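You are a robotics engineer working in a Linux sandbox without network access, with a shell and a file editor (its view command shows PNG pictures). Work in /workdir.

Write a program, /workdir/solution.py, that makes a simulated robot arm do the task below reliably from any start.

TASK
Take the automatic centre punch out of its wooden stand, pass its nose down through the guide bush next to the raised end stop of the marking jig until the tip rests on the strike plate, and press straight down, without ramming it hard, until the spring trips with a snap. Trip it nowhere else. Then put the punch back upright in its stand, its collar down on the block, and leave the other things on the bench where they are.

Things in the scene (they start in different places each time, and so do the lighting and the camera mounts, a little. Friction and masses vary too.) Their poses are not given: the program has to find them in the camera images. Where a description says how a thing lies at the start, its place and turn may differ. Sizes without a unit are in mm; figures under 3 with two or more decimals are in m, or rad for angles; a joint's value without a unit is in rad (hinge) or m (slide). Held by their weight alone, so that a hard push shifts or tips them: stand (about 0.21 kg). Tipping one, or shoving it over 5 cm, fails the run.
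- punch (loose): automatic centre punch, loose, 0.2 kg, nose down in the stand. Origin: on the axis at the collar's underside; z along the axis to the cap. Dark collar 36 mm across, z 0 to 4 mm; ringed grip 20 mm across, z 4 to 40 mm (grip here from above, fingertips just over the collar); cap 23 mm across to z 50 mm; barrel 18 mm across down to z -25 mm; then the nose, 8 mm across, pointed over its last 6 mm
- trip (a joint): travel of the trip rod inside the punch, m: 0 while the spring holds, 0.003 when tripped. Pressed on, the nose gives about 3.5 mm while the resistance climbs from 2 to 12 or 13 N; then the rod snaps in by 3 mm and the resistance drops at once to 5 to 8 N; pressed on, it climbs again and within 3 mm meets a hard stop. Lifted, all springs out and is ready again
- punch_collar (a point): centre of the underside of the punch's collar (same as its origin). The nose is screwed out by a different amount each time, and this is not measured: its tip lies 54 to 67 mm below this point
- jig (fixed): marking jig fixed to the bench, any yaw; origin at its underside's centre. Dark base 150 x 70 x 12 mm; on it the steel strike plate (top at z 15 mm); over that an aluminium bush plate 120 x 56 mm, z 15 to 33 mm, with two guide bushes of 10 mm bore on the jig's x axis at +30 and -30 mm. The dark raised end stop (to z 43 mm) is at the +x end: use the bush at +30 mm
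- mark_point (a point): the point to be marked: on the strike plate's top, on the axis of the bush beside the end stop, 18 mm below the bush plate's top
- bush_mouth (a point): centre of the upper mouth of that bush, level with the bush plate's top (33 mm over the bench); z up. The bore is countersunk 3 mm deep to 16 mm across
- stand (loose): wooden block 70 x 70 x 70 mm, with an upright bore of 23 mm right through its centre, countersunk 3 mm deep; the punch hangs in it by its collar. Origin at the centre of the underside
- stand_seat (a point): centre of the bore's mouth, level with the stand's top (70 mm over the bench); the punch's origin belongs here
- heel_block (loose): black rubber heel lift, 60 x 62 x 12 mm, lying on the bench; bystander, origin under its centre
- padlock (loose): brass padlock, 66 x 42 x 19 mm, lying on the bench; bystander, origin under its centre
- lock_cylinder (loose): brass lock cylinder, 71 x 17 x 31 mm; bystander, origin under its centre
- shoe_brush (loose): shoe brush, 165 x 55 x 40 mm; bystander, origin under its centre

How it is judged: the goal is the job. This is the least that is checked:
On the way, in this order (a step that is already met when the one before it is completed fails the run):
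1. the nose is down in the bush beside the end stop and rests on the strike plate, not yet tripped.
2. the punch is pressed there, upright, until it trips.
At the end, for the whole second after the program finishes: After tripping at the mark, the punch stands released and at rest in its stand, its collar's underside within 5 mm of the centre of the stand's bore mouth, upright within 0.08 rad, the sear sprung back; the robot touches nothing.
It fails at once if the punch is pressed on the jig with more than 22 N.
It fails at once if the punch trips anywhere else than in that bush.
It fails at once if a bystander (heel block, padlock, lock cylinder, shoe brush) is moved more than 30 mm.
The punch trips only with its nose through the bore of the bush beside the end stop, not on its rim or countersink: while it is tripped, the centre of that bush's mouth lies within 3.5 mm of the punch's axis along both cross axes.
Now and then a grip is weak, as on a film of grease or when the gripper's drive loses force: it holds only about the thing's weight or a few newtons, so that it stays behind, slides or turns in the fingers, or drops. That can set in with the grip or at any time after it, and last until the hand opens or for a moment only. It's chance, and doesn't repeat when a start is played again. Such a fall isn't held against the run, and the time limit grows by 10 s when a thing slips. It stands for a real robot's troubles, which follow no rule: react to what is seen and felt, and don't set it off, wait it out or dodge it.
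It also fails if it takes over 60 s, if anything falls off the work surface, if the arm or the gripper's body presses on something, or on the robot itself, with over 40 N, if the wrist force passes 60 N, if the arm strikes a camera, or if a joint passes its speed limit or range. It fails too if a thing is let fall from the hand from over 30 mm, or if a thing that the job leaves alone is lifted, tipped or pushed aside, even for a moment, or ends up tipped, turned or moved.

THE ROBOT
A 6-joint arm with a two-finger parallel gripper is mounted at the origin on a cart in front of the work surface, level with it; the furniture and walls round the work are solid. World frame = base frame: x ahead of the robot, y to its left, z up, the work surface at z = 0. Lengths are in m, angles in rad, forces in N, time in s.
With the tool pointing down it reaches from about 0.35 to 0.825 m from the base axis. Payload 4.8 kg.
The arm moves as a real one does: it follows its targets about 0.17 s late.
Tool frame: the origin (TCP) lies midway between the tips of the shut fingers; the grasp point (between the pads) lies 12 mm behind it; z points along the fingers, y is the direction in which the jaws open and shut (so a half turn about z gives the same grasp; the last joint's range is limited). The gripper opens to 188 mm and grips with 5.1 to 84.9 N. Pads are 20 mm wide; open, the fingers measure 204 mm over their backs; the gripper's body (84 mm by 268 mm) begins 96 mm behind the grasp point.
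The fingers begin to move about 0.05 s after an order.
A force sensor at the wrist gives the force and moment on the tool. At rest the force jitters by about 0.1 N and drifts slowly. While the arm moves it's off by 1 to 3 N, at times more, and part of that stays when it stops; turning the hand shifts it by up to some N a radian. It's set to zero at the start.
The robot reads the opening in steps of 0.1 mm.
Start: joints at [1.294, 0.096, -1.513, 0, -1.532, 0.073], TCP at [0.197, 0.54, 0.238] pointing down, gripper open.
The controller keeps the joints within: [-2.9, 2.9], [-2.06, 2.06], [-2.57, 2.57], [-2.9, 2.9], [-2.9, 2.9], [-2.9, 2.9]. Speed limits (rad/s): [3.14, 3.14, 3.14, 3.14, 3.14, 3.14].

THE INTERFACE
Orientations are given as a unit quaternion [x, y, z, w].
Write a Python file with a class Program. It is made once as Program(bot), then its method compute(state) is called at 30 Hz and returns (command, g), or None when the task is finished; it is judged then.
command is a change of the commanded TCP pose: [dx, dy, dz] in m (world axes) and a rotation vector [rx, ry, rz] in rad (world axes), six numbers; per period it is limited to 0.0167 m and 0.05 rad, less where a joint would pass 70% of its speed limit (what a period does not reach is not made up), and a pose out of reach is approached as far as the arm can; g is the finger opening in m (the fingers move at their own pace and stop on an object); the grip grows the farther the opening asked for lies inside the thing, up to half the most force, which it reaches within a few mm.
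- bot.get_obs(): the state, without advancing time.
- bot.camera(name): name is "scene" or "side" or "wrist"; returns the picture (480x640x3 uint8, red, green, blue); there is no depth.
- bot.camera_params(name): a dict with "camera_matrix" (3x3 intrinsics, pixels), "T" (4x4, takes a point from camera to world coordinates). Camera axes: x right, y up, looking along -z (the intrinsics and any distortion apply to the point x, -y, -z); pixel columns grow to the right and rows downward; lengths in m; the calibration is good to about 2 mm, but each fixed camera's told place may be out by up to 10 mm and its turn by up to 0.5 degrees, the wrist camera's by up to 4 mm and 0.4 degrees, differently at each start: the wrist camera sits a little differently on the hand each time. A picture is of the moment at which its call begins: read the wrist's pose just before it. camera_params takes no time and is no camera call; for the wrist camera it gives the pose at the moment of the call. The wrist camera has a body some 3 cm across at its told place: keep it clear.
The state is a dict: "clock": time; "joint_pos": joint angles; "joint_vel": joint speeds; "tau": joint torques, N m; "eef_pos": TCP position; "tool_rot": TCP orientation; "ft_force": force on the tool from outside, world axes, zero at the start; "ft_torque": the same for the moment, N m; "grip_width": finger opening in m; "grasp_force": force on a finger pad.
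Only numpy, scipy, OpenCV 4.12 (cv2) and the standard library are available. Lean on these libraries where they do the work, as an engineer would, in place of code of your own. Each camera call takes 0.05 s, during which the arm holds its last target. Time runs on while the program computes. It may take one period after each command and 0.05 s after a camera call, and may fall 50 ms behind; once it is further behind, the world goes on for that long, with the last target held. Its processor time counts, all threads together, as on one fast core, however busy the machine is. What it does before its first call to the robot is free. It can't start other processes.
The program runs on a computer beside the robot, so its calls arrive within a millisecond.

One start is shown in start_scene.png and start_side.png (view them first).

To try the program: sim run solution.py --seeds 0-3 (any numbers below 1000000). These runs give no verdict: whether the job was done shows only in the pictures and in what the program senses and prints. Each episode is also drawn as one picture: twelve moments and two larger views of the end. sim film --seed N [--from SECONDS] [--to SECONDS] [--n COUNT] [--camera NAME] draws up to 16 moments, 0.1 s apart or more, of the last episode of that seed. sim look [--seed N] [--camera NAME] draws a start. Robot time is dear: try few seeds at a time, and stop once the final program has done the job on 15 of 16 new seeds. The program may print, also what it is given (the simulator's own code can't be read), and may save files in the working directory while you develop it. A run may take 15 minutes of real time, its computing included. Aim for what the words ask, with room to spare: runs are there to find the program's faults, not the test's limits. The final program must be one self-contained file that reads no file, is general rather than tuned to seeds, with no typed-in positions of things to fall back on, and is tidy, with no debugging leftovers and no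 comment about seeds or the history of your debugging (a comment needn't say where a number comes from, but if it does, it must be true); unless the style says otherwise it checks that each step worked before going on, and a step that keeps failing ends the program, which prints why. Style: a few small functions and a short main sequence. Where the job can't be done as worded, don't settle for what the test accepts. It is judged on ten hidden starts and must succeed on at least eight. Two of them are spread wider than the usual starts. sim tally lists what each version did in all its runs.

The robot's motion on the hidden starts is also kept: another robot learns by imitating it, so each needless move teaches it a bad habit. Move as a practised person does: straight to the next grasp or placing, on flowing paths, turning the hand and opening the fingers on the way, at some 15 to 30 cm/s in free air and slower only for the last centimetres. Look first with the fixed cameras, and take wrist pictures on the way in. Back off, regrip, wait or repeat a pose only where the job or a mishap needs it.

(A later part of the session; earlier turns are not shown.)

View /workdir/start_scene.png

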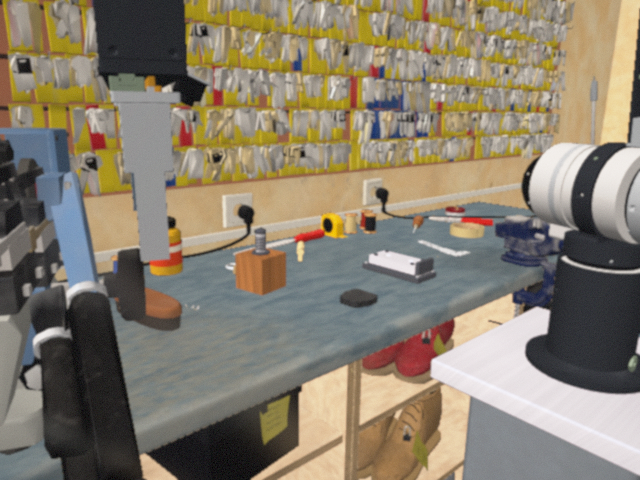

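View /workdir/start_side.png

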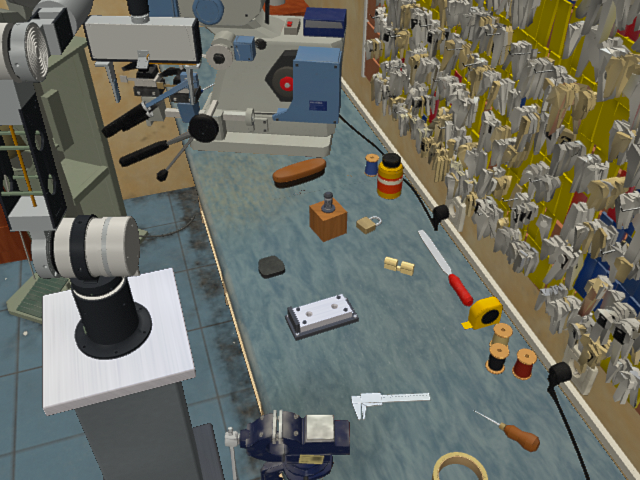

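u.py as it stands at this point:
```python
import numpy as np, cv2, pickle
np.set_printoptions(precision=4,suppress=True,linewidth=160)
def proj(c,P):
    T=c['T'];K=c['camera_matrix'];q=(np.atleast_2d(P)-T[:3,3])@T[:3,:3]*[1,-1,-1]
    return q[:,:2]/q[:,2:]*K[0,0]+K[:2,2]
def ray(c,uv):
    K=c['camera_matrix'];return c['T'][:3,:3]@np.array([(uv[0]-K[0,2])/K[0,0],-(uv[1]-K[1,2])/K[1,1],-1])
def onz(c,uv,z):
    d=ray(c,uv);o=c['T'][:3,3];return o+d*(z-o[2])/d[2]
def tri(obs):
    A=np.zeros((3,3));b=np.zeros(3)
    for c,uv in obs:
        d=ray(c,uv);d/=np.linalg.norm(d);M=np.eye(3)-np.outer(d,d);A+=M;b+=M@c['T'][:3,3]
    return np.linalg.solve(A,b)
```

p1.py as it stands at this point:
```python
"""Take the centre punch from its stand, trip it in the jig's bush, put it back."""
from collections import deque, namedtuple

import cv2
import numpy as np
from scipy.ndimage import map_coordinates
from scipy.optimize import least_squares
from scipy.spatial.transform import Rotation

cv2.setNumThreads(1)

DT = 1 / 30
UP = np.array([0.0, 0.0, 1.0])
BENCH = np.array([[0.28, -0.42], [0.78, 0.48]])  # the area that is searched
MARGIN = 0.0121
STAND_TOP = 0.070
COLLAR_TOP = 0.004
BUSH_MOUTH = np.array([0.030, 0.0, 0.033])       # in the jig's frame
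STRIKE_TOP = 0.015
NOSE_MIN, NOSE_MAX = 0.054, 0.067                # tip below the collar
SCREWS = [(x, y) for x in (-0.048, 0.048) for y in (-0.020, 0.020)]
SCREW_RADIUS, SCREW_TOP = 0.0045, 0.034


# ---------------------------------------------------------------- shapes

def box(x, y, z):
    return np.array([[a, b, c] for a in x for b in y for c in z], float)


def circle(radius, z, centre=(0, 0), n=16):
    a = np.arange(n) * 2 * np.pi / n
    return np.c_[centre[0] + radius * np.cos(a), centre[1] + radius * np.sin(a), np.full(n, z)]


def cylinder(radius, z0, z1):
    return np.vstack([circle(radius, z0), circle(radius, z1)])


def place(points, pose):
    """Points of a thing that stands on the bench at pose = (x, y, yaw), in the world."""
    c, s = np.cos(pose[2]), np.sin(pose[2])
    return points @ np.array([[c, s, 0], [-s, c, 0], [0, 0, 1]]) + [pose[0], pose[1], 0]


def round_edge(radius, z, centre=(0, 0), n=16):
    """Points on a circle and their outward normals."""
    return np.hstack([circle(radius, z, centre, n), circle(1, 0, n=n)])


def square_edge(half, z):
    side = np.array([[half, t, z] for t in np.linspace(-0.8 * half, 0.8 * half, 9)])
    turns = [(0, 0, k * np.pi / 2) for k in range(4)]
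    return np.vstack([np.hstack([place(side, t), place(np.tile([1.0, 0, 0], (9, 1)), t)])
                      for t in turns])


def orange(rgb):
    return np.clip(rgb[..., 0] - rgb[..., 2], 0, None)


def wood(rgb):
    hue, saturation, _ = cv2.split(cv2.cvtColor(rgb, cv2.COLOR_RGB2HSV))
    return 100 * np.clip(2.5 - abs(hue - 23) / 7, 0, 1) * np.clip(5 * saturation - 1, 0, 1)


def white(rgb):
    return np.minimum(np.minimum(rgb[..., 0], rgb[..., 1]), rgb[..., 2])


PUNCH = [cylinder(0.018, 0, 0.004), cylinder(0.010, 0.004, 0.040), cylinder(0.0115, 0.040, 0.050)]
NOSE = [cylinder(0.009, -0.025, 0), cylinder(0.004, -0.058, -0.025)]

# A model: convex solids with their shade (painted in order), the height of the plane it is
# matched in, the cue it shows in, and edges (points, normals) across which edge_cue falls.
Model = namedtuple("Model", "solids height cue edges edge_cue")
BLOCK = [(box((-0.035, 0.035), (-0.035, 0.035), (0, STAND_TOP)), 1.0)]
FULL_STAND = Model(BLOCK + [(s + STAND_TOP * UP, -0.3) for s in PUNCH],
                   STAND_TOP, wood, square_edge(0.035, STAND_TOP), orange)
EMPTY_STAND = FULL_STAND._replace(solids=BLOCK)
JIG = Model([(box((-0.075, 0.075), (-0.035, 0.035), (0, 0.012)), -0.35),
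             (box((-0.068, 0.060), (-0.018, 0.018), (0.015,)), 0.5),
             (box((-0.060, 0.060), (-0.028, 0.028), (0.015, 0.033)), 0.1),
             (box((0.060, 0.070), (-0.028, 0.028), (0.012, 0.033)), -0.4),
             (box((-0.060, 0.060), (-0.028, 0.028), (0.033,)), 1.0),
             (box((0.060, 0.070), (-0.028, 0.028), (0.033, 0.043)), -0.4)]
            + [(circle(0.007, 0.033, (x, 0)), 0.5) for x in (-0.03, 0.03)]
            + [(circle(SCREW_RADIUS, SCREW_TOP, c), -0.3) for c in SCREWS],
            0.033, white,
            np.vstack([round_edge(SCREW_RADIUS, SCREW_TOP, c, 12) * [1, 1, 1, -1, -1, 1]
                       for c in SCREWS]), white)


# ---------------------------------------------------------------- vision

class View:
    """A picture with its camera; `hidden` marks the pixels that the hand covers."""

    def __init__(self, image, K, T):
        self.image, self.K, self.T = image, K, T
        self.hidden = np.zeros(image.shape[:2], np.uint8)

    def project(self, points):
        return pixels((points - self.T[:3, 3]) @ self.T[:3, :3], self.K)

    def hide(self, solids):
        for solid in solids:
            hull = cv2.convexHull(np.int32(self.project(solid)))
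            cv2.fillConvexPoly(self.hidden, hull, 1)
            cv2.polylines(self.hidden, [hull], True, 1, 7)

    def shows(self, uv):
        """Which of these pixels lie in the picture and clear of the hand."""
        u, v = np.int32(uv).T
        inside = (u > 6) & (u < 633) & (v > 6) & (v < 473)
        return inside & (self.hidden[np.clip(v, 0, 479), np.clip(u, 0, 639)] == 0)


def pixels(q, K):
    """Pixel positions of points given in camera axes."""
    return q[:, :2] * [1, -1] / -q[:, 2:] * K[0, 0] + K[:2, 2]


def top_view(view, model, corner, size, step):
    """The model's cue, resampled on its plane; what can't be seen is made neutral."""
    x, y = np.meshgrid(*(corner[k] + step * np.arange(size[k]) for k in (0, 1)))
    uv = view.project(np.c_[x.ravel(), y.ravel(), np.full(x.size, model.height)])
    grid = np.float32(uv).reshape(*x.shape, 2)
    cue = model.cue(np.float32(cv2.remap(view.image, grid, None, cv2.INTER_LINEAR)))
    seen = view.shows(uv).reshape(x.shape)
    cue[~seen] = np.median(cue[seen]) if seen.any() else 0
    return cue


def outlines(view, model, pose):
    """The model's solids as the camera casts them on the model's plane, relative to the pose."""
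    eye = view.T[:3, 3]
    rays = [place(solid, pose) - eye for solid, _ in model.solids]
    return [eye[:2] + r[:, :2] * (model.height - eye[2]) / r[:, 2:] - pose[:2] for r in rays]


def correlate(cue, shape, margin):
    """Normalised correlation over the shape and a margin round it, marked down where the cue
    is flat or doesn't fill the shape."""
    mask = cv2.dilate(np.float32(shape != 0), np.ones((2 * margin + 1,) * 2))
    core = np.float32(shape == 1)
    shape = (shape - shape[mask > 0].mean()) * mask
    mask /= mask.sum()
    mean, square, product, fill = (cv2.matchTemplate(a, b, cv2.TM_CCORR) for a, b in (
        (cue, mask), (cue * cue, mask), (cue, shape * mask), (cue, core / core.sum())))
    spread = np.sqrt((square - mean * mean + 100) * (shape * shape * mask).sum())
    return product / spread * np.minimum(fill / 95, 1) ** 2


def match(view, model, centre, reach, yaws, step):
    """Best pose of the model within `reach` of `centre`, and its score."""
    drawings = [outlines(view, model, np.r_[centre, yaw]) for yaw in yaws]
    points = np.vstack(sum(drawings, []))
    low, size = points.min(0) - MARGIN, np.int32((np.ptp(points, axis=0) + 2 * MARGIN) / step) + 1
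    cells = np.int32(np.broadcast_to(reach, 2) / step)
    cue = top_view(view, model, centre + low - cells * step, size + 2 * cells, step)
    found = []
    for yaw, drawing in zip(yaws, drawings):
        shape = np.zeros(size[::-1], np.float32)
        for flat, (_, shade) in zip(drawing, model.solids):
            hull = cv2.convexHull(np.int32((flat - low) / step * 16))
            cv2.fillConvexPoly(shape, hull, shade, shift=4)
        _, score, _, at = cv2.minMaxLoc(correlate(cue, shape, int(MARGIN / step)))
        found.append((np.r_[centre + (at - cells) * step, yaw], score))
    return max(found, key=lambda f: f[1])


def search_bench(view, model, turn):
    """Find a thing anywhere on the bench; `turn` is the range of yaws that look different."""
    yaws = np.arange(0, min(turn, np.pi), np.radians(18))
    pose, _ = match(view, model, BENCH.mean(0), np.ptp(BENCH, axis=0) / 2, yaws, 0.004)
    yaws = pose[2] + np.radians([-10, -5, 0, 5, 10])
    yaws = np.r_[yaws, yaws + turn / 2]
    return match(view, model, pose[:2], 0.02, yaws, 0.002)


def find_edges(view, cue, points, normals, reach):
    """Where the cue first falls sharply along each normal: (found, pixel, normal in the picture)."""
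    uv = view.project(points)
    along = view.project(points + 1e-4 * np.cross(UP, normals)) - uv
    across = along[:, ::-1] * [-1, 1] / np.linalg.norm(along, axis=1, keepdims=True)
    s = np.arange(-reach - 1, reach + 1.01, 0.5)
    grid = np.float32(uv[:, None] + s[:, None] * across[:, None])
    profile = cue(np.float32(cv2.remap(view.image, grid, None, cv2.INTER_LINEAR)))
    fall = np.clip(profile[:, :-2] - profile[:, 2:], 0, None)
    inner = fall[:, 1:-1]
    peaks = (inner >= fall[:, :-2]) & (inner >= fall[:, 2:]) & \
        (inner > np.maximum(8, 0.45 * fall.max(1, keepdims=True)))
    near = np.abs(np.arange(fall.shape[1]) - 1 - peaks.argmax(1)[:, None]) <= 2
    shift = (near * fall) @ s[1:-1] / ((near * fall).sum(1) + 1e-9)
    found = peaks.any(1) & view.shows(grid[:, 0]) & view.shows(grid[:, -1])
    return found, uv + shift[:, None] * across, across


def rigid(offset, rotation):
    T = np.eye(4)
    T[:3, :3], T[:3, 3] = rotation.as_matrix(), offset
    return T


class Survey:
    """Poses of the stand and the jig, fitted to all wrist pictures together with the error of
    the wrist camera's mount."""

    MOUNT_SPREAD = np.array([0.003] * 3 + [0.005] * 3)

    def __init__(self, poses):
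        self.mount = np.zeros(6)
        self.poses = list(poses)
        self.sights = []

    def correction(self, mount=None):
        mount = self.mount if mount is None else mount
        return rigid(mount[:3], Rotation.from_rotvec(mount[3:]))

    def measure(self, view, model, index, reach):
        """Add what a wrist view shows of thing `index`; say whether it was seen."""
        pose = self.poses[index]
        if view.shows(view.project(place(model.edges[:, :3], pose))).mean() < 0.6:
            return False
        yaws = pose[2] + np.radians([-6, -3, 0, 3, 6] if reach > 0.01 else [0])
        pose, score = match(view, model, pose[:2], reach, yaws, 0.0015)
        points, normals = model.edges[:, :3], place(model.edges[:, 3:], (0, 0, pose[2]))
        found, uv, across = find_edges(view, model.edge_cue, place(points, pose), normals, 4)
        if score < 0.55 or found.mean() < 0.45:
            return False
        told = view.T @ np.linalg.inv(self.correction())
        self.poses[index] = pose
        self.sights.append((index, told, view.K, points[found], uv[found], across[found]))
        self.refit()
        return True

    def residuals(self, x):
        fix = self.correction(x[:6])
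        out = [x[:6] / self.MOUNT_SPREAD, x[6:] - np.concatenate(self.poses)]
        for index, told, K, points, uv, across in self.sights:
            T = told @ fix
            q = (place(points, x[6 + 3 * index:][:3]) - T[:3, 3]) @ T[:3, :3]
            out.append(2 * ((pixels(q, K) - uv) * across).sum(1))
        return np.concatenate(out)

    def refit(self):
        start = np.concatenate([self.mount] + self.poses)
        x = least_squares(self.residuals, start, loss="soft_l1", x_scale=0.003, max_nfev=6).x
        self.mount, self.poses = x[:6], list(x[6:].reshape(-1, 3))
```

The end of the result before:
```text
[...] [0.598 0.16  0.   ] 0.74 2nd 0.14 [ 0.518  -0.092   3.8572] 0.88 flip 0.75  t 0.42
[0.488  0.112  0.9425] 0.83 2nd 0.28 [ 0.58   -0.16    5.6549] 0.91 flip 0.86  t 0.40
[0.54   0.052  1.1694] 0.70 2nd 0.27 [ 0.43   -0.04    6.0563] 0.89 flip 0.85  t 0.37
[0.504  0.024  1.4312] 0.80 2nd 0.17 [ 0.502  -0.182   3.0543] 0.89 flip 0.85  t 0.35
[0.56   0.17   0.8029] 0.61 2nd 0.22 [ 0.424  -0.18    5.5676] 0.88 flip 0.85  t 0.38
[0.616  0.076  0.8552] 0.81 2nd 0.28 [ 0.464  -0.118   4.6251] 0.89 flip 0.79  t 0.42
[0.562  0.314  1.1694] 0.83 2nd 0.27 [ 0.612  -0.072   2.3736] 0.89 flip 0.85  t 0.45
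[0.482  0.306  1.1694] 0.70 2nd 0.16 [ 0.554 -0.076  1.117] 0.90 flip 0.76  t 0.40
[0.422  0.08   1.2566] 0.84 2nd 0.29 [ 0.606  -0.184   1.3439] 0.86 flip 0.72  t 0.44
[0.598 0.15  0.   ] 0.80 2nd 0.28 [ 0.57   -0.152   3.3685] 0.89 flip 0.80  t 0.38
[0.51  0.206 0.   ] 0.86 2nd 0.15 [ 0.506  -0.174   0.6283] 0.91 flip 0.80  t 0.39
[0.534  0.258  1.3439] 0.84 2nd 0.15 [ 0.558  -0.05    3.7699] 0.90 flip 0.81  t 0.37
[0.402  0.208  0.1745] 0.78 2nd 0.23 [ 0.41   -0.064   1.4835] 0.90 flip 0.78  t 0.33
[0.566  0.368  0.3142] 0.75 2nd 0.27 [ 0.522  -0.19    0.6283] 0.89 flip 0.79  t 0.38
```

```bash
cd /workdir; python3 - <<'E'
s=open('p1.py').read()
s=s.replace("SCREW_RADIUS, SCREW_TOP = 0.0045, 0.034","SCREW_RADIUS, SCREW_TOP = 0.0046, 0.0342")
open('p1.py','w').write(s)
E
cat > p2.py <<'E'


# ---------------------------------------------------------------- motion

def pointing_down(xy):
    """Hand pointing down, turned with the base so that the last joint rests."""
    return Rotation.from_euler("xz", [np.pi, np.arctan2(xy[1], xy[0])])


def rounded(points, radius):
    """A polyline with its corners rounded off, and the distance along it."""
    t = np.linspace(0, 1, 9)[:, None]
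    path = [points[0]]
    for a, b, c in zip(points, points[1:], points[2:]):
        a, c = (b + (p - b) * min(0.5, radius / (np.linalg.norm(p - b) + 1e-9)) for p in (a, c))
        path.extend((1 - t) ** 2 * a + 2 * t * (1 - t) * b + t * t * c)
    path = np.array(path + [points[-1]])
    return path, np.r_[0, np.cumsum(np.linalg.norm(np.diff(path, axis=0), axis=1))]


class Arm:
    """Turns absolute targets into the robot's relative commands. Its moves are generators."""

    def __init__(self, state):
        self.sent = deque(maxlen=16)
        self.forces = deque(maxlen=10)
        self.sense(state)
        self.target, self.target_rot = self.pos, self.rot
        self.opening = state["grip_width"]
        self.speed = 0.0

    def sense(self, state):
        self.state = state
        self.time, self.pos = state["clock"], np.array(state["eef_pos"])
        self.rot = Rotation.from_quat(state["tool_rot"])
        self.force, self.width = np.array(state["ft_force"]), state["grip_width"]
        self.forces.append(self.force)

    def resync(self):
        """Pull the remembered target towards where the arm is heading, on axes that are calm."""
        if len(self.sent) < self.sent.maxlen:
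            return
        times, steps = map(np.array, zip(*self.sent))
        late = np.clip(self.time - times - 0.085, 0, None) / 0.031
        pending = ((1 + late) * np.exp(-late)) @ steps
        busy = abs(steps[-9:]).sum(0) + 0.1 * np.linalg.norm(steps[-9:, :3].sum(0))
        gain = 0.2 / (1 + (busy / np.repeat([0.008, 0.02], 3)) ** 2)
        turn = (self.rot * self.target_rot.inv()).as_rotvec() + pending[3:]
        self.target = self.target + gain[:3] * (self.pos + pending[:3] - self.target)
        self.target_rot = Rotation.from_rotvec(gain[3:] * turn) * self.target_rot

    def step(self, pos=None, rot=None):
        """The command for one period."""
        move = np.zeros(3) if pos is None else pos - self.target
        turn = np.zeros(3) if rot is None else (rot * self.target_rot.inv()).as_rotvec()
        move *= min(1, 0.016 / (np.linalg.norm(move) + 1e-9))
        turn *= min(1, 0.048 / (np.linalg.norm(turn) + 1e-9))
        self.target = self.target + move
        self.target_rot = Rotation.from_rotvec(turn) * self.target_rot
        self.speed = np.linalg.norm(move) / DT
        self.sent.append((self.time, np.r_[move, turn]))
        return np.r_[move, turn], self.opening

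    def travel(self, route, rot, speed=0.3, end_speed=0.0, turning=(0.0, 0.85), radius=0.05):
        """Flow along the waypoints that route() gives, which may be refined on the way. The
        hand turns to `rot` over the share `turning` of the way. Yields (distance left, command)."""
        start, start_rot, points = self.target, self.target_rot, np.array(route())
        turn = (rot * start_rot.inv()).as_rotvec()
        length = rounded([start, *points], radius)[1][-1]
        speed = min(speed, 0.8 * length * np.ptp(turning) / (np.linalg.norm(turn) + 1e-9))
        done, v = 0.0, min(self.speed, speed)
        while done < 1:
            points += 0.35 * (route() - points)
            path, along = rounded([start, *points], radius)
            left = (1 - done) * along[-1]
            v = min(speed, v + 0.8 * DT, np.sqrt(end_speed ** 2 + 2 * 0.25 * left))
            done = min(1.0, done + v * DT / (along[-1] + 1e-9) + 1e-4)
            pos = np.array([np.interp(done * along[-1], along, p) for p in path.T])
            share = np.interp(done, turning, (0, 1))
            share = share * share * (3 - 2 * share)
            self.resync()
            yield left, self.step(pos, Rotation.from_rotvec(share * turn) * start_rot)

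    def hold(self, seconds, until=lambda: False):
        end = self.time + seconds
        while self.time < end and not until():
            yield self.step()
E
cat > p3.py <<'E'

STAND, JIGI = 0, 1
class Program:
    def __init__(self, bot):
        self.bot, self.arm, self.job = bot, None, None
        self.last=0
    def compute(self, state):
        if self.arm is None:
            self.arm, self.job = Arm(state), self.main()
        self.arm.sense(state)
        return next(self.job, None)
    def look(self, name):
        p = self.bot.camera_params(name)
        self.arm.sense(self.bot.get_obs())
        T=np.array(p["T"])
        if name=='wrist': T=T@self.survey.correction()
        v=View(self.bot.camera(name), np.array(p["camera_matrix"]), T)
        return v
    def hand(self,v,held):
        a=self.arm;w=a.width/2
        so=[box((-.012,.012),(s*w,s*(w+.012)),(-.05,0)) for s in (1,-1)]+[box((-.016,.016),(s*w,s*(w+.03)),(-.11,-.05)) for s in (1,-1)]+[box((-.042,.042),(-.134,.134),(-.108,-.11))]
        if held: so+=[p*[1,1,-1]+[0,0,.0055] for p in PUNCH+NOSE]
        v.hide([a.rot.apply(s)+a.pos for s in so]); return v
    def watch(self,move,things,held=False):
        for left,c in move:
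            yield c
            if self.arm.time>self.last+.25:
                v=self.hand(self.look('wrist'),held); self.last=self.arm.time
                for m,i in things:
                    ok=self.survey.measure(v,m,i,.008 if any(s[0]==i for s in self.survey.sights) else .035)
                    if ok: print('%.2f'%self.arm.time,i,self.survey.mount*1e3,self.survey.poses[i]*1e3); break
    def main(self):
        a=self.arm
        v=self.look('side')
        S=self.survey=Survey([search_bench(v,FULL_STAND,np.pi/2)[0],search_bench(v,JIG,2*np.pi)[0]])
        seat=lambda z: np.r_[S.poses[0][:2],z]
        bush=lambda z: np.r_[place(BUSH_MOUTH,S.poses[1])[:2],z]
        r=pointing_down(seat(0)); a.opening=.056
        yield from self.watch(a.travel(lambda:[seat(.19),seat(.0755)],r),[(FULL_STAND,0)])
        for _ in range(5): a.resync(); yield a.step(seat(.0755),r)
        a.opening=.012
        yield from a.hold(.45)
        self.look('wrist'); print('grip',a.pos-seat(0),a.width)
        r2=pointing_down(bush(0))
        yield from self.watch(a.travel(lambda:[seat(.19),bush(.17),bush(.109)],r2,end_speed=.02,turning=(.2,.8),radius=.04),[(JIG,1)],True)
        f0=np.mean(a.forces,0);z=a.target[2];peak=0
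        self.look('wrist')
        while True:
            f=a.force[2]-f0[2]
            z-=(.015 if f<1.5 and peak<2 else .004)*DT
            if f<1.5 and peak<2: a.resync()
            peak=max(peak,f)
            if f>16 or (peak>9 and f<peak-3) or z<.055 or (f>4 and a.pos[2]>.092): break
            yield a.step(bush(z))
        yield from a.hold(.2)
        self.look('wrist')
        yield from self.watch(a.travel(lambda:[bush(.17),seat(.19),seat(.076)],r,turning=(.2,.75),radius=.04),[(EMPTY_STAND,0)],True)
        yield from a.hold(.25)
        a.opening=.056
        yield from a.hold(.25)
        yield from self.watch(a.travel(lambda:[seat(.16)],r),[])
E
cat > dev.py <<'E'

import pickle as _pk, os as _os, time as _tm
np.set_printoptions(precision=2,suppress=True,linewidth=170)
class _Bot:
    def __init__(s,b): s.b=b; s.pics=[]
    def get_obs(s): return s.b.get_obs()
    def camera_params(s,n): return s.b.camera_params(n)
    def camera(s,n):
        st=s.b.get_obs();c=s.b.camera_params(n);im=s.b.camera(n);s.pics.append((n,st,c,im));return im
_P=Program
class Program(_P):
    def __init__(s,bot):
        s._b=_Bot(bot); s._log=[]; _P.__init__(s,s._b)
    def _save(s):
        st=s._log[0][0]; k=len(_os.listdir('/workdir/logs'))
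        _pk.dump((s._log,s._b.pics),open('/workdir/logs/%03d.pkl'%k,'wb')); print('log',k,'end %.1f'%s._log[-1][0]['clock'])
    def compute(s,st):
        try: c=_P.compute(s,st)
        except Exception:
            s._save(); raise
        if c is not None and 'fault' in globals(): c=fault(s,st,c)
        s._log.append((st,s.arm.target.copy(),c))
        if c is None or (st['clock']>57 and not hasattr(s,'_sv')): s._sv=1; s._save()
        return c
E
mkdir -p logs; cat p1.py p2.py p3.py dev.py > d.py; sim run d.py --seeds 0-1
cat > sh.py <<'E'
from u import *
import sys
log,pics=pickle.load(open('logs/%03d.pkl'%int(sys.argv[1]),'rb'))
a,b,n=float(sys.argv[2]),float(sys.argv[3]),int(sys.argv[4])
np.set_printoptions(precision=1,floatmode='fixed')
for st,p,c in [l for l in log if a<=l[0]['clock']<=b][::n]: print('%.2f'%st['clock'],st['eef_pos']*1e3,(p-st['eef_pos'])*1e3,'F',st['ft_force'],'M',st['ft_torque']*100,'w %.1f gf %.1f'%(st['grip_width']*1e3,st['grasp_force']))
E
python3 sh.py 0 2.5 20 2
```

```text
seed 0: ran (15.54 s, 0.16 s of it while the program computed)
  peaks (forces smoothed over 0.04 s; joint_speed as a share of its limit): {'wrist_N': 10.56, 'joint_speed': 0.2}
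  printed:
    1.98 0 [-0.09 -0.27 -0.15  0.07  0.07 -0.59] [545.84  98.59 803.38]
    2.26 0 [-3.49  0.66 -0.24  0.32  1.26 -3.49] [544.22 102.22 808.12]
    2.54 0 [-3.87  1.97 -1.4  -1.21 -1.82 -6.  ] [544.57 101.95 807.31]
    2.83 0 [ -1.21   1.99  -0.84  -0.66   0.55 -10.07] [545.03  99.74 802.48]
    3.11 0 [ -1.52   1.41  -0.93   2.53  -0.86 -10.8 ] [545.54  99.63 801.43]
    grip [0.   0.   0.07] 0.020696
    5.58 1 [ -1.35   1.21  -0.98   2.9   -0.59 -10.95] [ 535.38 -111.9  3561.11]
    5.86 1 [ -0.89   1.36  -0.88   4.22  -0.62 -12.25] [ 535.81 -112.36 3559.11]
    6.14 1 [ -0.83   1.53  -0.9    4.49  -0.94 -12.69] [ 536.   -112.53 3558.98]
    6.42 1 [ -0.56   1.67  -0.98   4.29  -1.   -13.11] [ 535.98 -112.78 3559.03]
    6.71 1 [ -0.23   1.67  -1.09   3.96  -0.74 -13.38] [ 535.8  -112.97 3558.89]
    11.04 0 [ -0.28   1.2   -1.13   3.81   0.08 -12.85] [545.79  98.72 799.32]
    11.32 0 [ -0.36   1.25  -1.12   3.65   0.02 -12.65] [545.79  98.79 799.48]
    11.61 0 [ -0.42   1.31  -1.06   3.62  -0.05 -12.61] [545.86  98.83 799.53]
    log 0 end 14.2
seed 1: ran (18.0 s, 0.25 s of it while the program computed)
  peaks (forces smoothed over 0.04 s; joint_speed as a share of its limit): {'wrist_N': 10.27, 'joint_speed': 0.19}
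  printed:
    1.41 0 [ 1.04 -0.4  -0.81 -0.44 -0.33  1.03] [552.43 333.79 417.64]
    1.69 0 [-2.72  0.39 -0.48 -1.85  2.1   6.34] [548.6  338.85 402.05]
    1.98 0 [-3.17 -0.2  -0.56 -1.88  2.1   5.71] [548.02 338.19 402.07]
    2.26 0 [-0.4   0.29 -1.24  1.25  0.7  -3.02] [550.62 335.82 393.13]
    2.54 0 [ 0.75  0.98 -1.12  1.78 -0.11 -6.82] [552.07 334.85 389.37]
    grip [ 0.   -0.    0.07] 0.020072
    5.89 1 [ 1.01  0.98 -0.92  2.65  0.26 -7.64] [ 526.43 -204.86  630.71]
    6.17 1 [ 1.34  1.13 -0.78  3.12  0.49 -8.45] [ 526.63 -205.21  632.56]
    6.45 1 [ 1.24  1.24 -0.55  3.49  0.65 -8.86] [ 526.66 -205.3   634.06]
    6.73 1 [ 1.28  1.24 -0.69  3.77  0.76 -8.96] [ 527.2  -204.88  634.9 ]
    7.02 1 [  3.17   1.14  -1.11   2.32   2.02 -10.22] [ 525.82 -206.13  639.75]
    7.30 1 [  3.55   1.16  -1.09   1.87   2.62 -10.36] [ 525.61 -206.21  639.52]
    13.43 0 [  2.92   1.    -1.11   1.81   2.87 -10.4 ] [550.93 334.1  385.14]
    13.72 0 [  4.04   1.51   0.19   7.52   5.07 -15.77] [554.34 334.2  381.79]
    14.00 0 [  4.46   0.99  -0.02   8.93   5.47 -16.72] [554.27 333.82 380.29]
    log 1 end 16.7
seed 0 drawn, picture: /workdir/pics/film_5_0.png
seed 1 drawn, picture: /workdir/pics/film_5_1.png
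2 run
2.51 [489.3 163.7 196.9] [ 34.6 -36.1  -6.3] F [-0.4 -1.7 -0.8] M [-10.2  -2.3  -0.5] w 56.0 gf 0.0
2.62 [509.0 140.0 193.8] [ 24.4 -24.0 -10.7] F [ 0.9 -0.9 -0.1] M [-2.3 -1.9  0.2] w 56.0 gf 0.0
2.69 [519.8 126.3 191.7] [ 20.1 -18.6 -20.2] F [ 1.0 -4.4  0.6] M [-45.4 -12.2   0.6] w 56.0 gf 0.0
2.76 [526.5 119.7 187.6] [ 16.7 -16.0 -29.5] F [ 1.9 -0.8  0.4] M [-20.4  -8.1  -0.6] w 56.0 gf 0.0
2.83 [533.6 111.7 179.7] [ 10.9 -10.2 -34.8] F [ 0.7 -1.0  1.4] M [-15.3  -6.5  -0.5] w 56.0 gf 0.0
2.94 [544.7 100.7 163.7] [  0.2  -0.4 -31.0] F [ 3.1 -3.2  0.2] M [-38.1 -18.6  -1.8] w 56.0 gf 0.0
3.01 [546.6 100.2 154.8] [ -1.7  -0.2 -33.2] F [-0.3 -1.3  0.9] M [ 0.7 -4.0  0.4] w 56.0 gf 0.0
3.08 [547.5  98.7 143.9] [ -2.5   1.1 -32.2] F [1.0 0.5 0.9] M [-3.4 -3.8 -0.4] w 56.0 gf 0.0
3.19 [547.0  97.6 124.0] [ -1.7   2.1 -21.1] F [ 0.6 -1.0 -0.8] M [-2.2 -5.3 -0.4] w 56.0 gf 0.0
3.26 [546.4  97.7 116.0] [ -1.0   2.0 -20.8] F [ 0.8 -0.3  0.0] M [-3.4 -0.0  1.0] w 56.0 gf 0.0
3.33 [547.0  97.8 109.0] [ -1.4   1.8 -20.3] F [ 1.3 -1.0 -0.1] M [-0.6 -2.7  0.2] w 56.0 gf 0.0
3.39 [546.8  97.8 101.4] [ -1.3   1.9 -17.9] F [-0.1 -0.8  0.1] M [-3.6 -1.1 -0.6] w 56.0 gf 0.0
3.51 [545.9  97.6  90.0] [ -0.4   2.1 -10.5] F [ 0.5 -0.1 -1.5] M [-2.3 -0.3 -1.4] w 56.0 gf 0.0
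3.58 [546.0  98.1  86.0] [-0.5  1.6 -9.3] F [ 0.6 -0.6 -0.1] M [-3.9 -3.5  1.1] w 56.0 gf 0.0
3.64 [545.9  98.8  82.0] [-0.4  0.8 -6.5] F [ 0.1 -0.7 -1.2] M [-4.4 -4.3 -1.3] w 56.0 gf 0.0
3.76 [545.3 100.0  76.6] [ 0.2 -0.4 -1.1] F [ 0.6 -0.3 -0.5] M [-2.5 -2.3  0.4] w 56.0 gf 0.0
3.83 [545.2 100.5  75.1] [ 0.4 -0.9  0.4] F [ 0.8 -0.5 -0.3] M [-1.4 -1.8 -1.3] w 56.0 gf 0.0
3.89 [545.3 100.5  74.6] [ 0.2 -0.9  0.9] F [ 0.6 -0.5 -0.4] M [-3.4 -2.6 -0.9] w 56.0 gf 0.0
3.96 [545.4 100.4  74.4] [ 0.1 -0.8  1.1] F [ 0.4 -0.4 -0.1] M [-1.4 -0.8 -0.4] w 55.1 gf 0.0
4.03 [545.5 100.3  74.3] [ 0.0 -0.6  1.2] F [ 0.3 -0.3 -0.0] M [-1.4 -2.5  0.1] w 44.5 gf 0.0
4.09 [545.6 100.1  74.3] [-0.0 -0.5  1.2] F [ 0.4 -0.6  0.7] M [-9.6 -2.8 -1.2] w 29.7 gf 0.7
4.16 [545.7  99.9  74.6] [-0.2 -0.3  0.9] F [ 0.7 -0.8  3.4] M [-8.3  1.1  1.6] w 20.2 gf 42.5
4.22 [545.7  99.9  74.6] [-0.2 -0.3  0.9] F [ 0.5 -0.5  3.4] M [-3.4  0.5 -0.5] w 20.1 gf 42.4
4.29 [545.7  99.9  74.6] [-0.2 -0.3  0.9] F [ 0.5 -0.4  3.0] M [-2.8 -2.8 -0.0] w 20.1 gf 42.4
4.36 [545.7  99.9  74.5] [-0.2 -0.3  1.9] F [ 0.6 -0.3  2.4] M [ 0.7 -4.4 -1.3] w 20.7 gf 19.5
4.53 [545.7  99.9  74.5] [-0.2 -0.3  6.5] F [ 0.5 -0.3  2.0] M [-2.7 -1.2 -1.2] w 21.2 gf 10.0
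4.59 [545.7  99.9  74.5] [-0.2 -0.3 14.5] F [ 0.6 -0.4  2.0] M [ 0.3 -2.1 -1.6] w 21.2 gf 10.0
4.66 [544.6  99.7  74.5] [ 0.9 -0.0 26.1] F [ 2.4 -0.3  0.6] M [  6.8 -28.9  -0.6] w 21.2 gf 9.9
4.72 [541.2  98.8  76.6] [ 4.4  0.8 39.3] F [ 0.2 -0.5 -5.3] M [-2.5  0.3 -0.7] w 20.3 gf 42.6
4.84 [542.4  99.1  93.8] [ 3.1  0.5 40.8] F [ 0.5 -0.9 -1.3] M [-3.2 -2.2  0.3] w 20.1 gf 42.5
4.91 [544.8  99.8 104.1] [ 0.7 -0.4 50.5] F [ 2.7 -0.4 -4.3] M [  0.8 -19.8  -0.5] w 20.1 gf 42.5
4.97 [545.3  99.9 118.3] [-0.9 -5.7 55.5] F [ 0.5 -1.2 -3.6] M [-3.1  2.0 -1.1] w 20.1 gf 42.5
5.09 [546.6 100.1 149.2] [ -5.5 -21.5  36.0] F [-0.4 -0.1 -2.0] M [-0.7  1.4  0.6] w 20.1 gf 42.5
5.16 [546.6  99.4 163.2] [ -9.6 -40.3  23.2] F [ 0.5 -0.7 -2.8] M [  3.8 -17.1  -0.7] w 20.1 gf 42.5
5.22 [543.9  94.1 173.2] [-11.1 -54.6  11.4] F [ 1.6  3.2 -1.3] M [52.2  3.2  0.0] w 20.1 gf 42.4
5.29 [541.8  78.8 180.9] [-13.1 -58.9   2.0] F [ 1.1 -0.7 -2.4] M [ 4.5  4.1 -0.5] w 20.1 gf 42.4
5.41 [538.4  49.1 186.3] [-13.8 -48.8  -5.2] F [-0.3  0.2 -3.2] M [-10.4  -0.5  -0.2] w 20.1 gf 42.4
5.47 [535.5  32.7 185.9] [-15.0 -51.5  -6.5] F [ 0.8 -3.1 -1.7] M [-38.1  -5.9  -1.7] w 20.1 gf 42.4
5.54 [531.9  18.8 184.9] [-15.2 -55.6  -7.1] F [ 0.6  0.7 -1.0] M [ 6.2 -1.9 -0.6] w 20.1 gf 42.4
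5.66 [524.4  -9.9 182.2] [ -7.5 -44.0  -5.9] F [ 0.9 -1.4 -1.8] M [-24.5  -0.9  -1.1] w 20.1 gf 42.4
5.72 [520.3 -28.0 181.0] [ -4.6 -42.0  -6.2] F [ 1.6 -6.5 -1.2] M [-52.2  -2.7  -2.3] w 20.1 gf 42.5
5.79 [516.8 -40.0 179.8] [ -2.8 -44.8  -6.2] F [-0.6 -5.0 -1.2] M [-51.3  18.1  -0.7] w 20.1 gf 42.5
5.86 [516.3 -52.0 178.5] [ -4.1 -46.4  -7.5] F [ 0.7 -0.6 -2.4] M [ 3.8 -4.5 -0.6] w 20.1 gf 42.4
5.97 [516.0 -77.0 176.4] [ -5.5 -33.2 -10.1] F [ 1.3 -2.3 -1.7] M [-15.0  -0.8  -0.4] w 20.1 gf 42.4
6.04 [515.4 -90.4 175.4] [ -6.2 -28.5 -16.7] F [ 1.3 -4.7 -1.2] M [-57.5  -0.3  -1.2] w 20.1 gf 42.5
6.11 [514.5 -98.6 173.2] [ -5.9 -24.5 -24.0] F [ 0.8  1.3 -1.7] M [18.1 -3.9 -0.3] w 20.1 gf 42.5
6.22 [ 511.9 -114.6  162.1] [ -3.4 -10.0 -22.1] F [ 0.7 -2.7 -2.6] M [-11.8 -10.9  -0.8] w 20.1 gf 42.5
6.29 [ 509.3 -120.9  154.8] [ -0.7  -3.8 -23.0] F [-1.0 -5.3 -1.3] M [-52.6   7.6  -0.3] w 20.1 gf 42.4
6.36 [ 507.8 -122.4  147.3] [  0.8  -2.3 -22.6] F [ 0.4  0.2 -1.9] M [12.2 -1.1 -1.2] w 20.1 gf 42.5
6.42 [ 507.2 -124.5  138.9] [  1.3  -0.3 -20.0] F [-0.5 -1.3 -3.1] M [-10.0  -1.4  -0.6] w 20.1 gf 42.4
6.54 [ 507.2 -125.2  126.1] [  1.3   0.3 -11.8] F [-0.1 -1.4 -3.5] M [-3.9 -2.0 -0.2] w 20.1 gf 42.5
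6.61 [ 507.7 -125.5  121.6] [  0.8   0.5 -10.7] F [ 0.3 -0.9 -2.2] M [-5.6 -2.1 -1.1] w 20.1 gf 42.5
6.67 [ 508.3 -125.6  117.0] [ 0.2  0.6 -8.0] F [ 0.8 -0.6 -2.2] M [-3.5 -2.7 -0.8] w 20.1 gf 42.4
6.84 [ 508.4 -125.6  108.9] [-0.0  0.4 -0.9] F [ 0.5 -0.8 -2.8] M [-4.6  0.7 -1.3] w 20.1 gf 42.5
6.91 [ 508.5 -125.6  107.9] [-0.2  0.5 -0.9] F [ 0.2 -0.3 -2.1] M [-3.4 -2.3 -1.0] w 20.1 gf 42.5
6.97 [ 508.6 -125.6  107.1] [-0.3  0.5 -1.1] F [ 0.4 -0.5 -2.0] M [-3.3 -1.1 -1.9] w 20.1 gf 42.5
7.04 [ 508.5 -125.6  106.1] [-0.2  0.5 -1.1] F [ 0.4 -0.8 -2.3] M [-4.6 -0.4 -0.7] w 20.1 gf 42.5
7.11 [ 508.4 -125.6  105.2] [-0.0  0.5 -1.2] F [ 0.2 -0.3 -2.2] M [-3.2  0.1  0.3] w 20.1 gf 42.5
7.17 [ 508.3 -125.6  104.4] [ 0.0  0.4 -1.4] F [ 0.3 -0.3 -2.1] M [-3.5 -1.1 -0.3] w 20.1 gf 42.5
7.24 [ 508.3 -125.6  103.6] [ 0.1  0.4 -1.6] F [ 0.7 -0.3 -2.6] M [-2.7 -1.9 -0.5] w 20.1 gf 42.5
7.31 [ 508.2 -125.5  102.8] [ 0.1  0.4 -1.8] F [ 0.8 -0.7 -2.4] M [-4.7 -2.3 -1.2] w 20.1 gf 42.5
7.38 [ 508.2 -125.3  101.9] [ 0.1  0.2 -1.9] F [ 0.9 -0.5 -2.4] M [-2.3 -1.3 -2.1] w 20.1 gf 42.5
7.44 [ 508.2 -125.3  101.1] [ 0.1  0.2 -2.1] F [ 0.5 -0.5 -2.6] M [-4.9 -2.2 -1.0] w 20.1 gf 42.5
7.51 [ 508.2 -125.4  100.2] [ 0.1  0.2 -2.2] F [ 0.7 -0.7 -2.4] M [-4.2 -2.4 -1.2] w 20.1 gf 42.5
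7.58 [ 508.2 -125.3   99.3] [ 0.1  0.2 -2.3] F [ 0.9 -0.6 -2.6] M [-4.9 -1.8 -0.6] w 20.1 gf 42.5
7.64 [ 508.3 -125.0   98.3] [ 0.1 -0.1 -2.3] F [ 0.7 -0.4 -2.5] M [-0.7 -1.3 -1.4] w 20.1 gf 42.5
7.71 [ 508.4 -124.8   97.4] [ 0.0 -0.3 -2.4] F [ 0.6 -0.2 -2.4] M [-1.6  0.5 -0.4] w 20.1 gf 42.5
7.78 [ 508.4 -124.6   96.4] [-0.0 -0.5 -2.4] F [ 0.7 -0.2 -2.3] M [-0.2  2.0 -0.7] w 20.1 gf 42.5
7.84 [ 508.3 -124.5   95.4] [ 0.1 -0.7 -2.4] F [ 0.8 -0.3 -2.1] M [ 1.1  1.3 -0.0] w 20.1 gf 42.5
7.91 [ 508.1 -124.4   94.4] [ 0.3 -0.7 -2.4] F [ 0.6 -0.0 -2.0] M [-1.3 -0.8 -0.0] w 20.1 gf 42.5
7.97 [ 507.9 -124.4   93.4] [ 0.5 -0.8 -2.4] F [ 0.3 -0.7 -2.3] M [-2.2  0.5 -1.4] w 20.1 gf 42.5
8.04 [ 507.9 -124.4   92.4] [ 0.5 -0.8 -2.4] F [ 0.5 -0.4 -2.3] M [-0.2  0.7 -1.5] w 20.1 gf 42.5
8.11 [ 508.0 -124.4   91.5] [ 0.3 -0.7 -2.5] F [ 0.6 -0.5 -2.0] M [-0.3  1.7 -0.7] w 20.1 gf 42.5
8.18 [ 508.1 -124.4   90.4] [ 0.2 -0.7 -2.4] F [ 0.4 -0.2 -2.1] M [-0.6  0.6  0.2] w 20.1 gf 42.5
8.24 [ 508.3 -124.4   89.5] [ 0.1 -0.7 -2.5] F [ 0.3 -0.6 -2.0] M [-0.1  3.7 -1.1] w 20.1 gf 42.5
8.31 [ 508.6 -124.5   88.4] [-0.2 -0.6 -2.4] F [ 0.2 -0.7 -2.0] M [ 0.2  5.1 -0.4] w 20.1 gf 42.5
8.38 [ 508.8 -124.5   87.4] [-0.4 -0.6 -2.4] F [ 0.2 -1.0 -2.1] M [0.3 6.7 0.2] w 20.1 gf 42.5
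8.44 [ 508.9 -124.5   86.4] [-0.5 -0.6 -2.4] F [-0.1 -0.7 -2.0] M [ 0.8  6.5 -1.6] w 20.1 gf 42.5
8.51 [ 508.9 -124.5   85.5] [-0.6 -0.6 -2.5] F [ 0.2 -0.0 -2.1] M [ 2.6  6.0 -0.8] w 20.1 gf 42.5
8.57 [ 509.0 -124.5   84.5] [-0.6 -0.6 -2.5] F [ 0.4 -0.5 -2.4] M [ 2.9  7.1 -0.0] w 20.1 gf 42.4
8.64 [ 508.9 -124.7   83.5] [-0.5 -0.4 -2.1] F [ 0.0 -0.7 -1.0] M [ 8.4  6.7 -0.3] w 20.1 gf 42.5
8.71 [ 509.1 -125.1   83.1] [-0.7 -0.1 -2.0] F [ 0.1 -0.2  1.6] M [24.2 13.3 -0.1] w 20.1 gf 42.5
8.78 [ 509.2 -125.0   82.5] [-0.8 -0.1 -1.7] F [0.4 0.0 2.2] M [19.9 13.3 -1.6] w 20.1 gf 42.5
8.84 [ 509.5 -124.9   82.1] [-1.2 -0.2 -1.6] F [ 0.1 -0.1  3.2] M [ 7.9  9.4 -1.1] w 20.1 gf 42.4
8.91 [ 509.7 -124.9   81.8] [-1.3 -0.2 -1.5] F [ 0.1 -0.3  4.2] M [ 9.3  8.7 -1.2] w 20.1 gf 42.4
8.97 [ 509.6 -125.0   81.5] [-1.2 -0.1 -1.4] F [ 0.1 -0.3  5.2] M [17.4  8.9 -0.7] w 20.1 gf 42.5
9.04 [ 509.6 -125.0   81.2] [-1.2 -0.1 -1.4] F [-0.1 -0.2  5.9] M [17.0  9.1  0.4] w 20.1 gf 42.5
9.11 [ 509.7 -124.9   81.0] [-1.3 -0.2 -1.5] F [-0.3 -0.4  6.3] M [11.1 11.5 -1.0] w 20.1 gf 42.5
9.18 [ 509.7 -124.9   80.8] [-1.4 -0.2 -1.5] F [-0.1 -0.3  6.8] M [11.7 11.6 -1.5] w 20.1 gf 42.4
9.24 [ 509.8 -125.0   80.6] [-1.4 -0.1 -1.7] F [-0.2 -0.1  7.1] M [15.3 12.8 -0.1] w 20.1 gf 42.4
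9.31 [ 509.8 -125.0   80.5] [-1.5 -0.1 -1.8] F [-0.2 -0.3  7.6] M [13.8 13.4  0.4] w 20.1 gf 42.4
9.38 [ 509.9 -125.0   80.3] [-1.6 -0.1 -1.9] F [-0.0 -0.1  8.1] M [13.4 13.4 -0.3] w 20.1 gf 42.4
9.44 [ 510.0 -125.0   80.1] [-1.7 -0.1 -2.0] F [-0.3 -0.1  8.6] M [12.7 13.7 -0.2] w 20.1 gf 42.4
9.51 [ 510.1 -125.1   80.0] [-1.7 -0.1 -2.1] F [-0.1 -0.1  8.6] M [14.3 13.0 -1.1] w 20.1 gf 42.4
9.57 [ 510.2 -125.1   79.9] [-1.8 -0.1 -2.2] F [-0.1 -0.2  9.0] M [14.0 14.4 -0.5] w 20.1 gf 42.4
9.64 [ 510.3 -125.1   79.7] [-1.9 -0.0 -2.3] F [ 0.1 -0.4  9.6] M [13.3 14.5 -1.2] w 20.1 gf 42.4
9.71 [ 510.4 -125.1   79.5] [-2.0 -0.0 -2.4] F [-0.2 -0.3  9.8] M [14.1 14.7 -0.3] w 20.1 gf 42.4
9.78 [ 510.4 -125.1   79.4] [-2.1 -0.0 -2.5] F [-0.2 -0.4 10.3] M [13.7 14.0 -1.5] w 20.1 gf 42.4
9.84 [ 510.5 -125.1   79.2] [-2.2  0.0 -2.7] F [-0.1 -0.3 10.9] M [13.3 15.6 -0.7] w 20.1 gf 42.4
9.91 [ 510.5 -125.1   78.6] [-2.1 -0.1 -2.2] F [ 0.5 -0.4  5.9] M [5.5 2.7 0.2] w 20.1 gf 42.4
9.97 [ 509.9 -125.0   77.7] [-1.5 -0.1 -1.2] F [-0.2 -0.6  6.9] M [7.7 2.4 0.3] w 20.1 gf 42.4
10.04 [ 510.1 -125.0   77.6] [-1.7 -0.1 -1.2] F [ 0.0 -0.4  7.2] M [ 9.2  7.5 -1.5] w 20.1 gf 42.4
10.11 [ 510.1 -125.0   77.6] [-1.8 -0.1 -0.3] F [ 0.2 -0.5  7.5] M [10.5  7.9 -0.4] w 20.1 gf 42.4
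10.28 [ 510.1 -125.0   77.6] [-1.8 -0.1  4.3] F [ 0.2 -0.5  7.5] M [11.3  8.2 -1.0] w 20.1 gf 42.4
10.34 [ 510.1 -125.0   77.6] [-1.8 -0.1 12.4] F [ 0.2 -0.5  7.5] M [10.9  7.5 -0.4] w 20.1 gf 42.4
10.41 [ 509.6 -124.9   77.6] [-1.2 -0.2 24.0] F [ 0.3 -0.2  7.5] M [10.6 -7.6 -0.2] w 20.1 gf 42.4
10.47 [ 509.0 -124.8   79.2] [-0.6 -0.3 37.6] F [ 2.2 -0.2  1.2] M [ 10.3 -19.9   0.4] w 20.1 gf 42.4
10.59 [ 505.7 -124.7   92.7] [ 2.7 -0.1 42.9] F [ 0.6  0.5 -2.3] M [ 22.5 -10.4  -0.4] w 20.1 gf 42.5
10.66 [ 506.0 -125.0  102.7] [ 3.3  5.4 52.0] F [ 1.5 -1.5 -3.6] M [-1.4 -4.5 -1.4] w 20.1 gf 42.5
10.72 [ 506.3 -125.4  116.9] [ 5.4 20.1 51.3] F [ 1.2 -1.6 -3.0] M [-8.2 -0.5 -0.7] w 20.1 gf 42.5
10.84 [ 508.3 -124.8  145.8] [ 6.7 38.4 27.6] F [-0.7 -5.6 -1.3] M [-51.0   8.7  -2.4] w 20.1 gf 42.5
10.91 [ 510.7 -116.2  156.9] [ 7.6 49.6 18.4] F [ 2.4 -3.4 -1.1] M [-30.2  -7.8  -3.6] w 20.1 gf 42.4
10.97 [ 511.9 -104.4  163.9] [ 9.8 57.4 13.1] F [ 0.4 -2.6 -1.2] M [-14.3   1.4  -2.0] w 20.1 gf 42.5
11.04 [514.1 -88.5 168.4] [10.8 61.3 10.3] F [ 1.0 -2.7 -1.1] M [-16.9   3.1  -0.2] w 20.1 gf 42.4
11.16 [519.9 -57.2 173.5] [ 8.0 49.9  7.1] F [-0.5  0.9 -2.9] M [ 2.8 -4.6 -1.0] w 20.1 gf 42.4
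11.22 [523.4 -40.8 175.8] [ 7.9 53.3  6.5] F [ 0.7  1.1 -2.9] M [12.2 -5.0 -0.8] w 20.1 gf 42.4
11.29 [525.8 -27.1 179.0] [ 8.7 59.1  5.1] F [-0.5 -2.9 -1.3] M [-27.3   1.4  -0.4] w 20.1 gf 42.4
11.41 [529.8   3.5 182.6] [ 7.9 47.3  3.1] F [ 1.3 -3.6 -3.9] M [-24.0   0.0  -0.8] w 20.1 gf 42.4
11.47 [532.8  22.4 183.9] [ 7.8 45.9  2.7] F [ 0.1  6.6 -5.2] M [91.8  5.2  2.3] w 20.1 gf 42.4
11.54 [536.1  33.7 185.4] [ 7.2 50.4 -2.8] F [ 0.7 -2.1 -3.5] M [-9.3 -2.7  0.0] w 20.1 gf 42.4
11.61 [538.8  46.4 186.4] [  6.3  48.0 -15.0] F [ 0.2 -5.2 -1.1] M [-54.4  -6.5  -1.3] w 20.1 gf 42.4
11.72 [542.3  76.6 182.5] [  3.4  21.7 -24.8] F [ 1.3  0.8 -0.4] M [ 12.8 -10.6  -0.4] w 20.1 gf 42.4
11.79 [544.0  85.1 177.7] [  1.9  13.7 -33.3] F [ 0.1 -1.6 -1.0] M [-12.5  -3.1  -0.9] w 20.1 gf 42.5
11.86 [546.9  91.2 170.4] [ -1.0   7.7 -38.1] F [-0.4 -1.0 -0.1] M [ 0.9 -1.2 -0.6] w 20.1 gf 42.5
11.97 [548.1  97.4 150.0] [ -2.3   1.4 -28.7] F [ 1.3 -1.1 -4.0] M [-2.9 -3.7 -1.4] w 20.1 gf 42.5
12.04 [547.4  97.9 140.6] [ -1.5   0.9 -29.1] F [-0.0 -0.4 -2.9] M [0.2 3.7 0.2] w 20.1 gf 42.5
12.11 [547.5  98.2 131.8] [ -1.6   0.6 -29.0] F [ 0.9 -0.5 -1.6] M [-0.9 -3.4 -0.4] w 20.1 gf 42.5
12.18 [547.3  98.4 121.9] [ -1.5   0.4 -26.6] F [ 1.0 -0.3 -3.1] M [-0.8 -5.1  0.2] w 20.1 gf 42.5
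12.29 [545.7  98.3 106.5] [  0.2   0.5 -17.5] F [ 0.2 -0.0 -4.0] M [-1.2 -0.5 -2.8] w 20.1 gf 42.5
12.36 [545.4  98.3 100.9] [  0.4   0.5 -17.1] F [ 0.7  0.3 -2.2] M [-3.2  1.4  0.2] w 20.1 gf 42.5
12.43 [545.7  98.5  95.0] [  0.2   0.3 -15.2] F [ 0.1  0.2 -2.5] M [-0.8 -4.5 -0.8] w 20.1 gf 42.5
12.54 [545.5  98.5  85.6] [ 0.4  0.3 -8.4] F [ 0.7  0.3 -2.7] M [-1.3 -3.7 -1.4] w 20.1 gf 42.5
12.61 [545.3  98.5  82.2] [ 0.5  0.3 -6.2] F [ 0.2  0.3 -2.4] M [-3.1  1.2 -0.9] w 20.1 gf 42.5
12.68 [545.6  98.6  79.7] [ 0.2  0.2 -3.7] F [ 0.5 -0.5 -2.6] M [-1.9 -3.1  0.1] w 20.1 gf 42.5
12.74 [545.6  98.6  77.7] [ 0.2  0.3 -1.7] F [ 0.4 -0.4 -2.4] M [-2.4 -1.0 -0.0] w 20.1 gf 42.5
12.81 [545.7  98.6  76.7] [ 0.2  0.2 -0.7] F [ 0.7  0.1 -2.5] M [-2.1 -2.2 -0.9] w 20.1 gf 42.5
12.88 [545.8  98.6  76.2] [ 0.1  0.2 -0.2] F [ 0.6 -0.2 -2.3] M [-1.0 -2.8 -0.7] w 20.1 gf 42.5
12.94 [545.8  98.6  76.0] [ 0.0  0.2 -0.0] F [ 0.7 -0.4 -2.2] M [-2.5 -2.6 -1.7] w 20.1 gf 42.5
13.01 [545.9  98.6  76.2] [-0.1  0.2 -0.2] F [ 0.7 -0.7  0.1] M [-2.8 -3.2 -0.2] w 25.4 gf 0.0
13.07 [546.1  98.7  76.1] [-0.2  0.2 -0.1] F [ 1.0 -0.1 -0.1] M [-1.8 -1.6 -0.9] w 38.7 gf 0.0
13.14 [546.1  98.6  76.3] [-0.3  0.2 -0.3] F [ 1.0 -0.6  0.5] M [-2.9 -2.5  1.2] w 51.2 gf 0.0
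13.21 [546.1  98.6  76.1] [-0.2  0.2  2.6] F [ 0.7 -0.5 -0.2] M [-3.0 -2.4 -0.1] w 54.8 gf 0.0
13.32 [546.1  98.6  76.1] [-0.2  0.2  8.8] F [ 0.5 -0.8 -0.2] M [-2.4 -0.5  0.4] w 55.8 gf 0.0
13.39 [546.0  98.6  76.3] [-0.1  0.2 18.4] F [ 1.6 -0.3  0.2] M [ 1.2 -9.6 -0.0] w 56.0 gf 0.0
13.46 [543.2  97.9  76.5] [ 2.7  0.9 30.0] F [ 0.0  0.1 -1.4] M [-1.2 -0.1 -0.6] w 56.0 gf 0.0
13.57 [540.8  97.5  89.7] [ 5.1  1.3 27.4] F [ 0.1 -0.6 -0.1] M [-3.2 -0.5 -1.2] w 56.0 gf 0.0
13.64 [543.3  98.2  98.7] [ 2.6  0.6 27.9] F [-0.2 -0.5 -0.6] M [-4.1 -2.1  0.4] w 56.0 gf 0.0
13.71 [546.3  99.2 107.4] [-0.4 -0.4 27.6] F [-0.0 -0.4 -0.9] M [-2.5 -3.6 -1.3] w 56.0 gf 0.0
13.78 [547.8  99.7 117.1] [-1.9 -0.8 25.0] F [ 0.6 -0.7  1.1] M [-1.8 -2.7 -0.3] w 56.0 gf 0.0
13.89 [548.3  99.8 132.1] [-2.4 -1.0 16.1] F [ 0.6 -0.4  0.8] M [-1.2 -4.0  0.0] w 56.0 gf 0.0
13.96 [547.6  99.6 137.5] [-1.8 -0.8 15.5] F [-1.0 -0.6  0.6] M [-1.9  1.5  0.2] w 56.0 gf 0.0
14.03 [547.0  99.5 142.9] [-1.2 -0.7 13.7] F [-0.3 -0.7 -0.2] M [-3.6 -1.4 -0.5] w 56.0 gf 0.0
14.14 [546.6  99.4 151.9] [-0.8 -0.6  7.2] F [0.5 0.2 0.2] M [-2.9 -0.5 -0.4] w 56.0 gf 0.0
14.21 [546.4  99.4 155.1] [-0.6 -0.5  4.9] F [ 0.8 -0.3  0.4] M [-2.8 -2.6 -1.0] w 56.0 gf 0.0
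```

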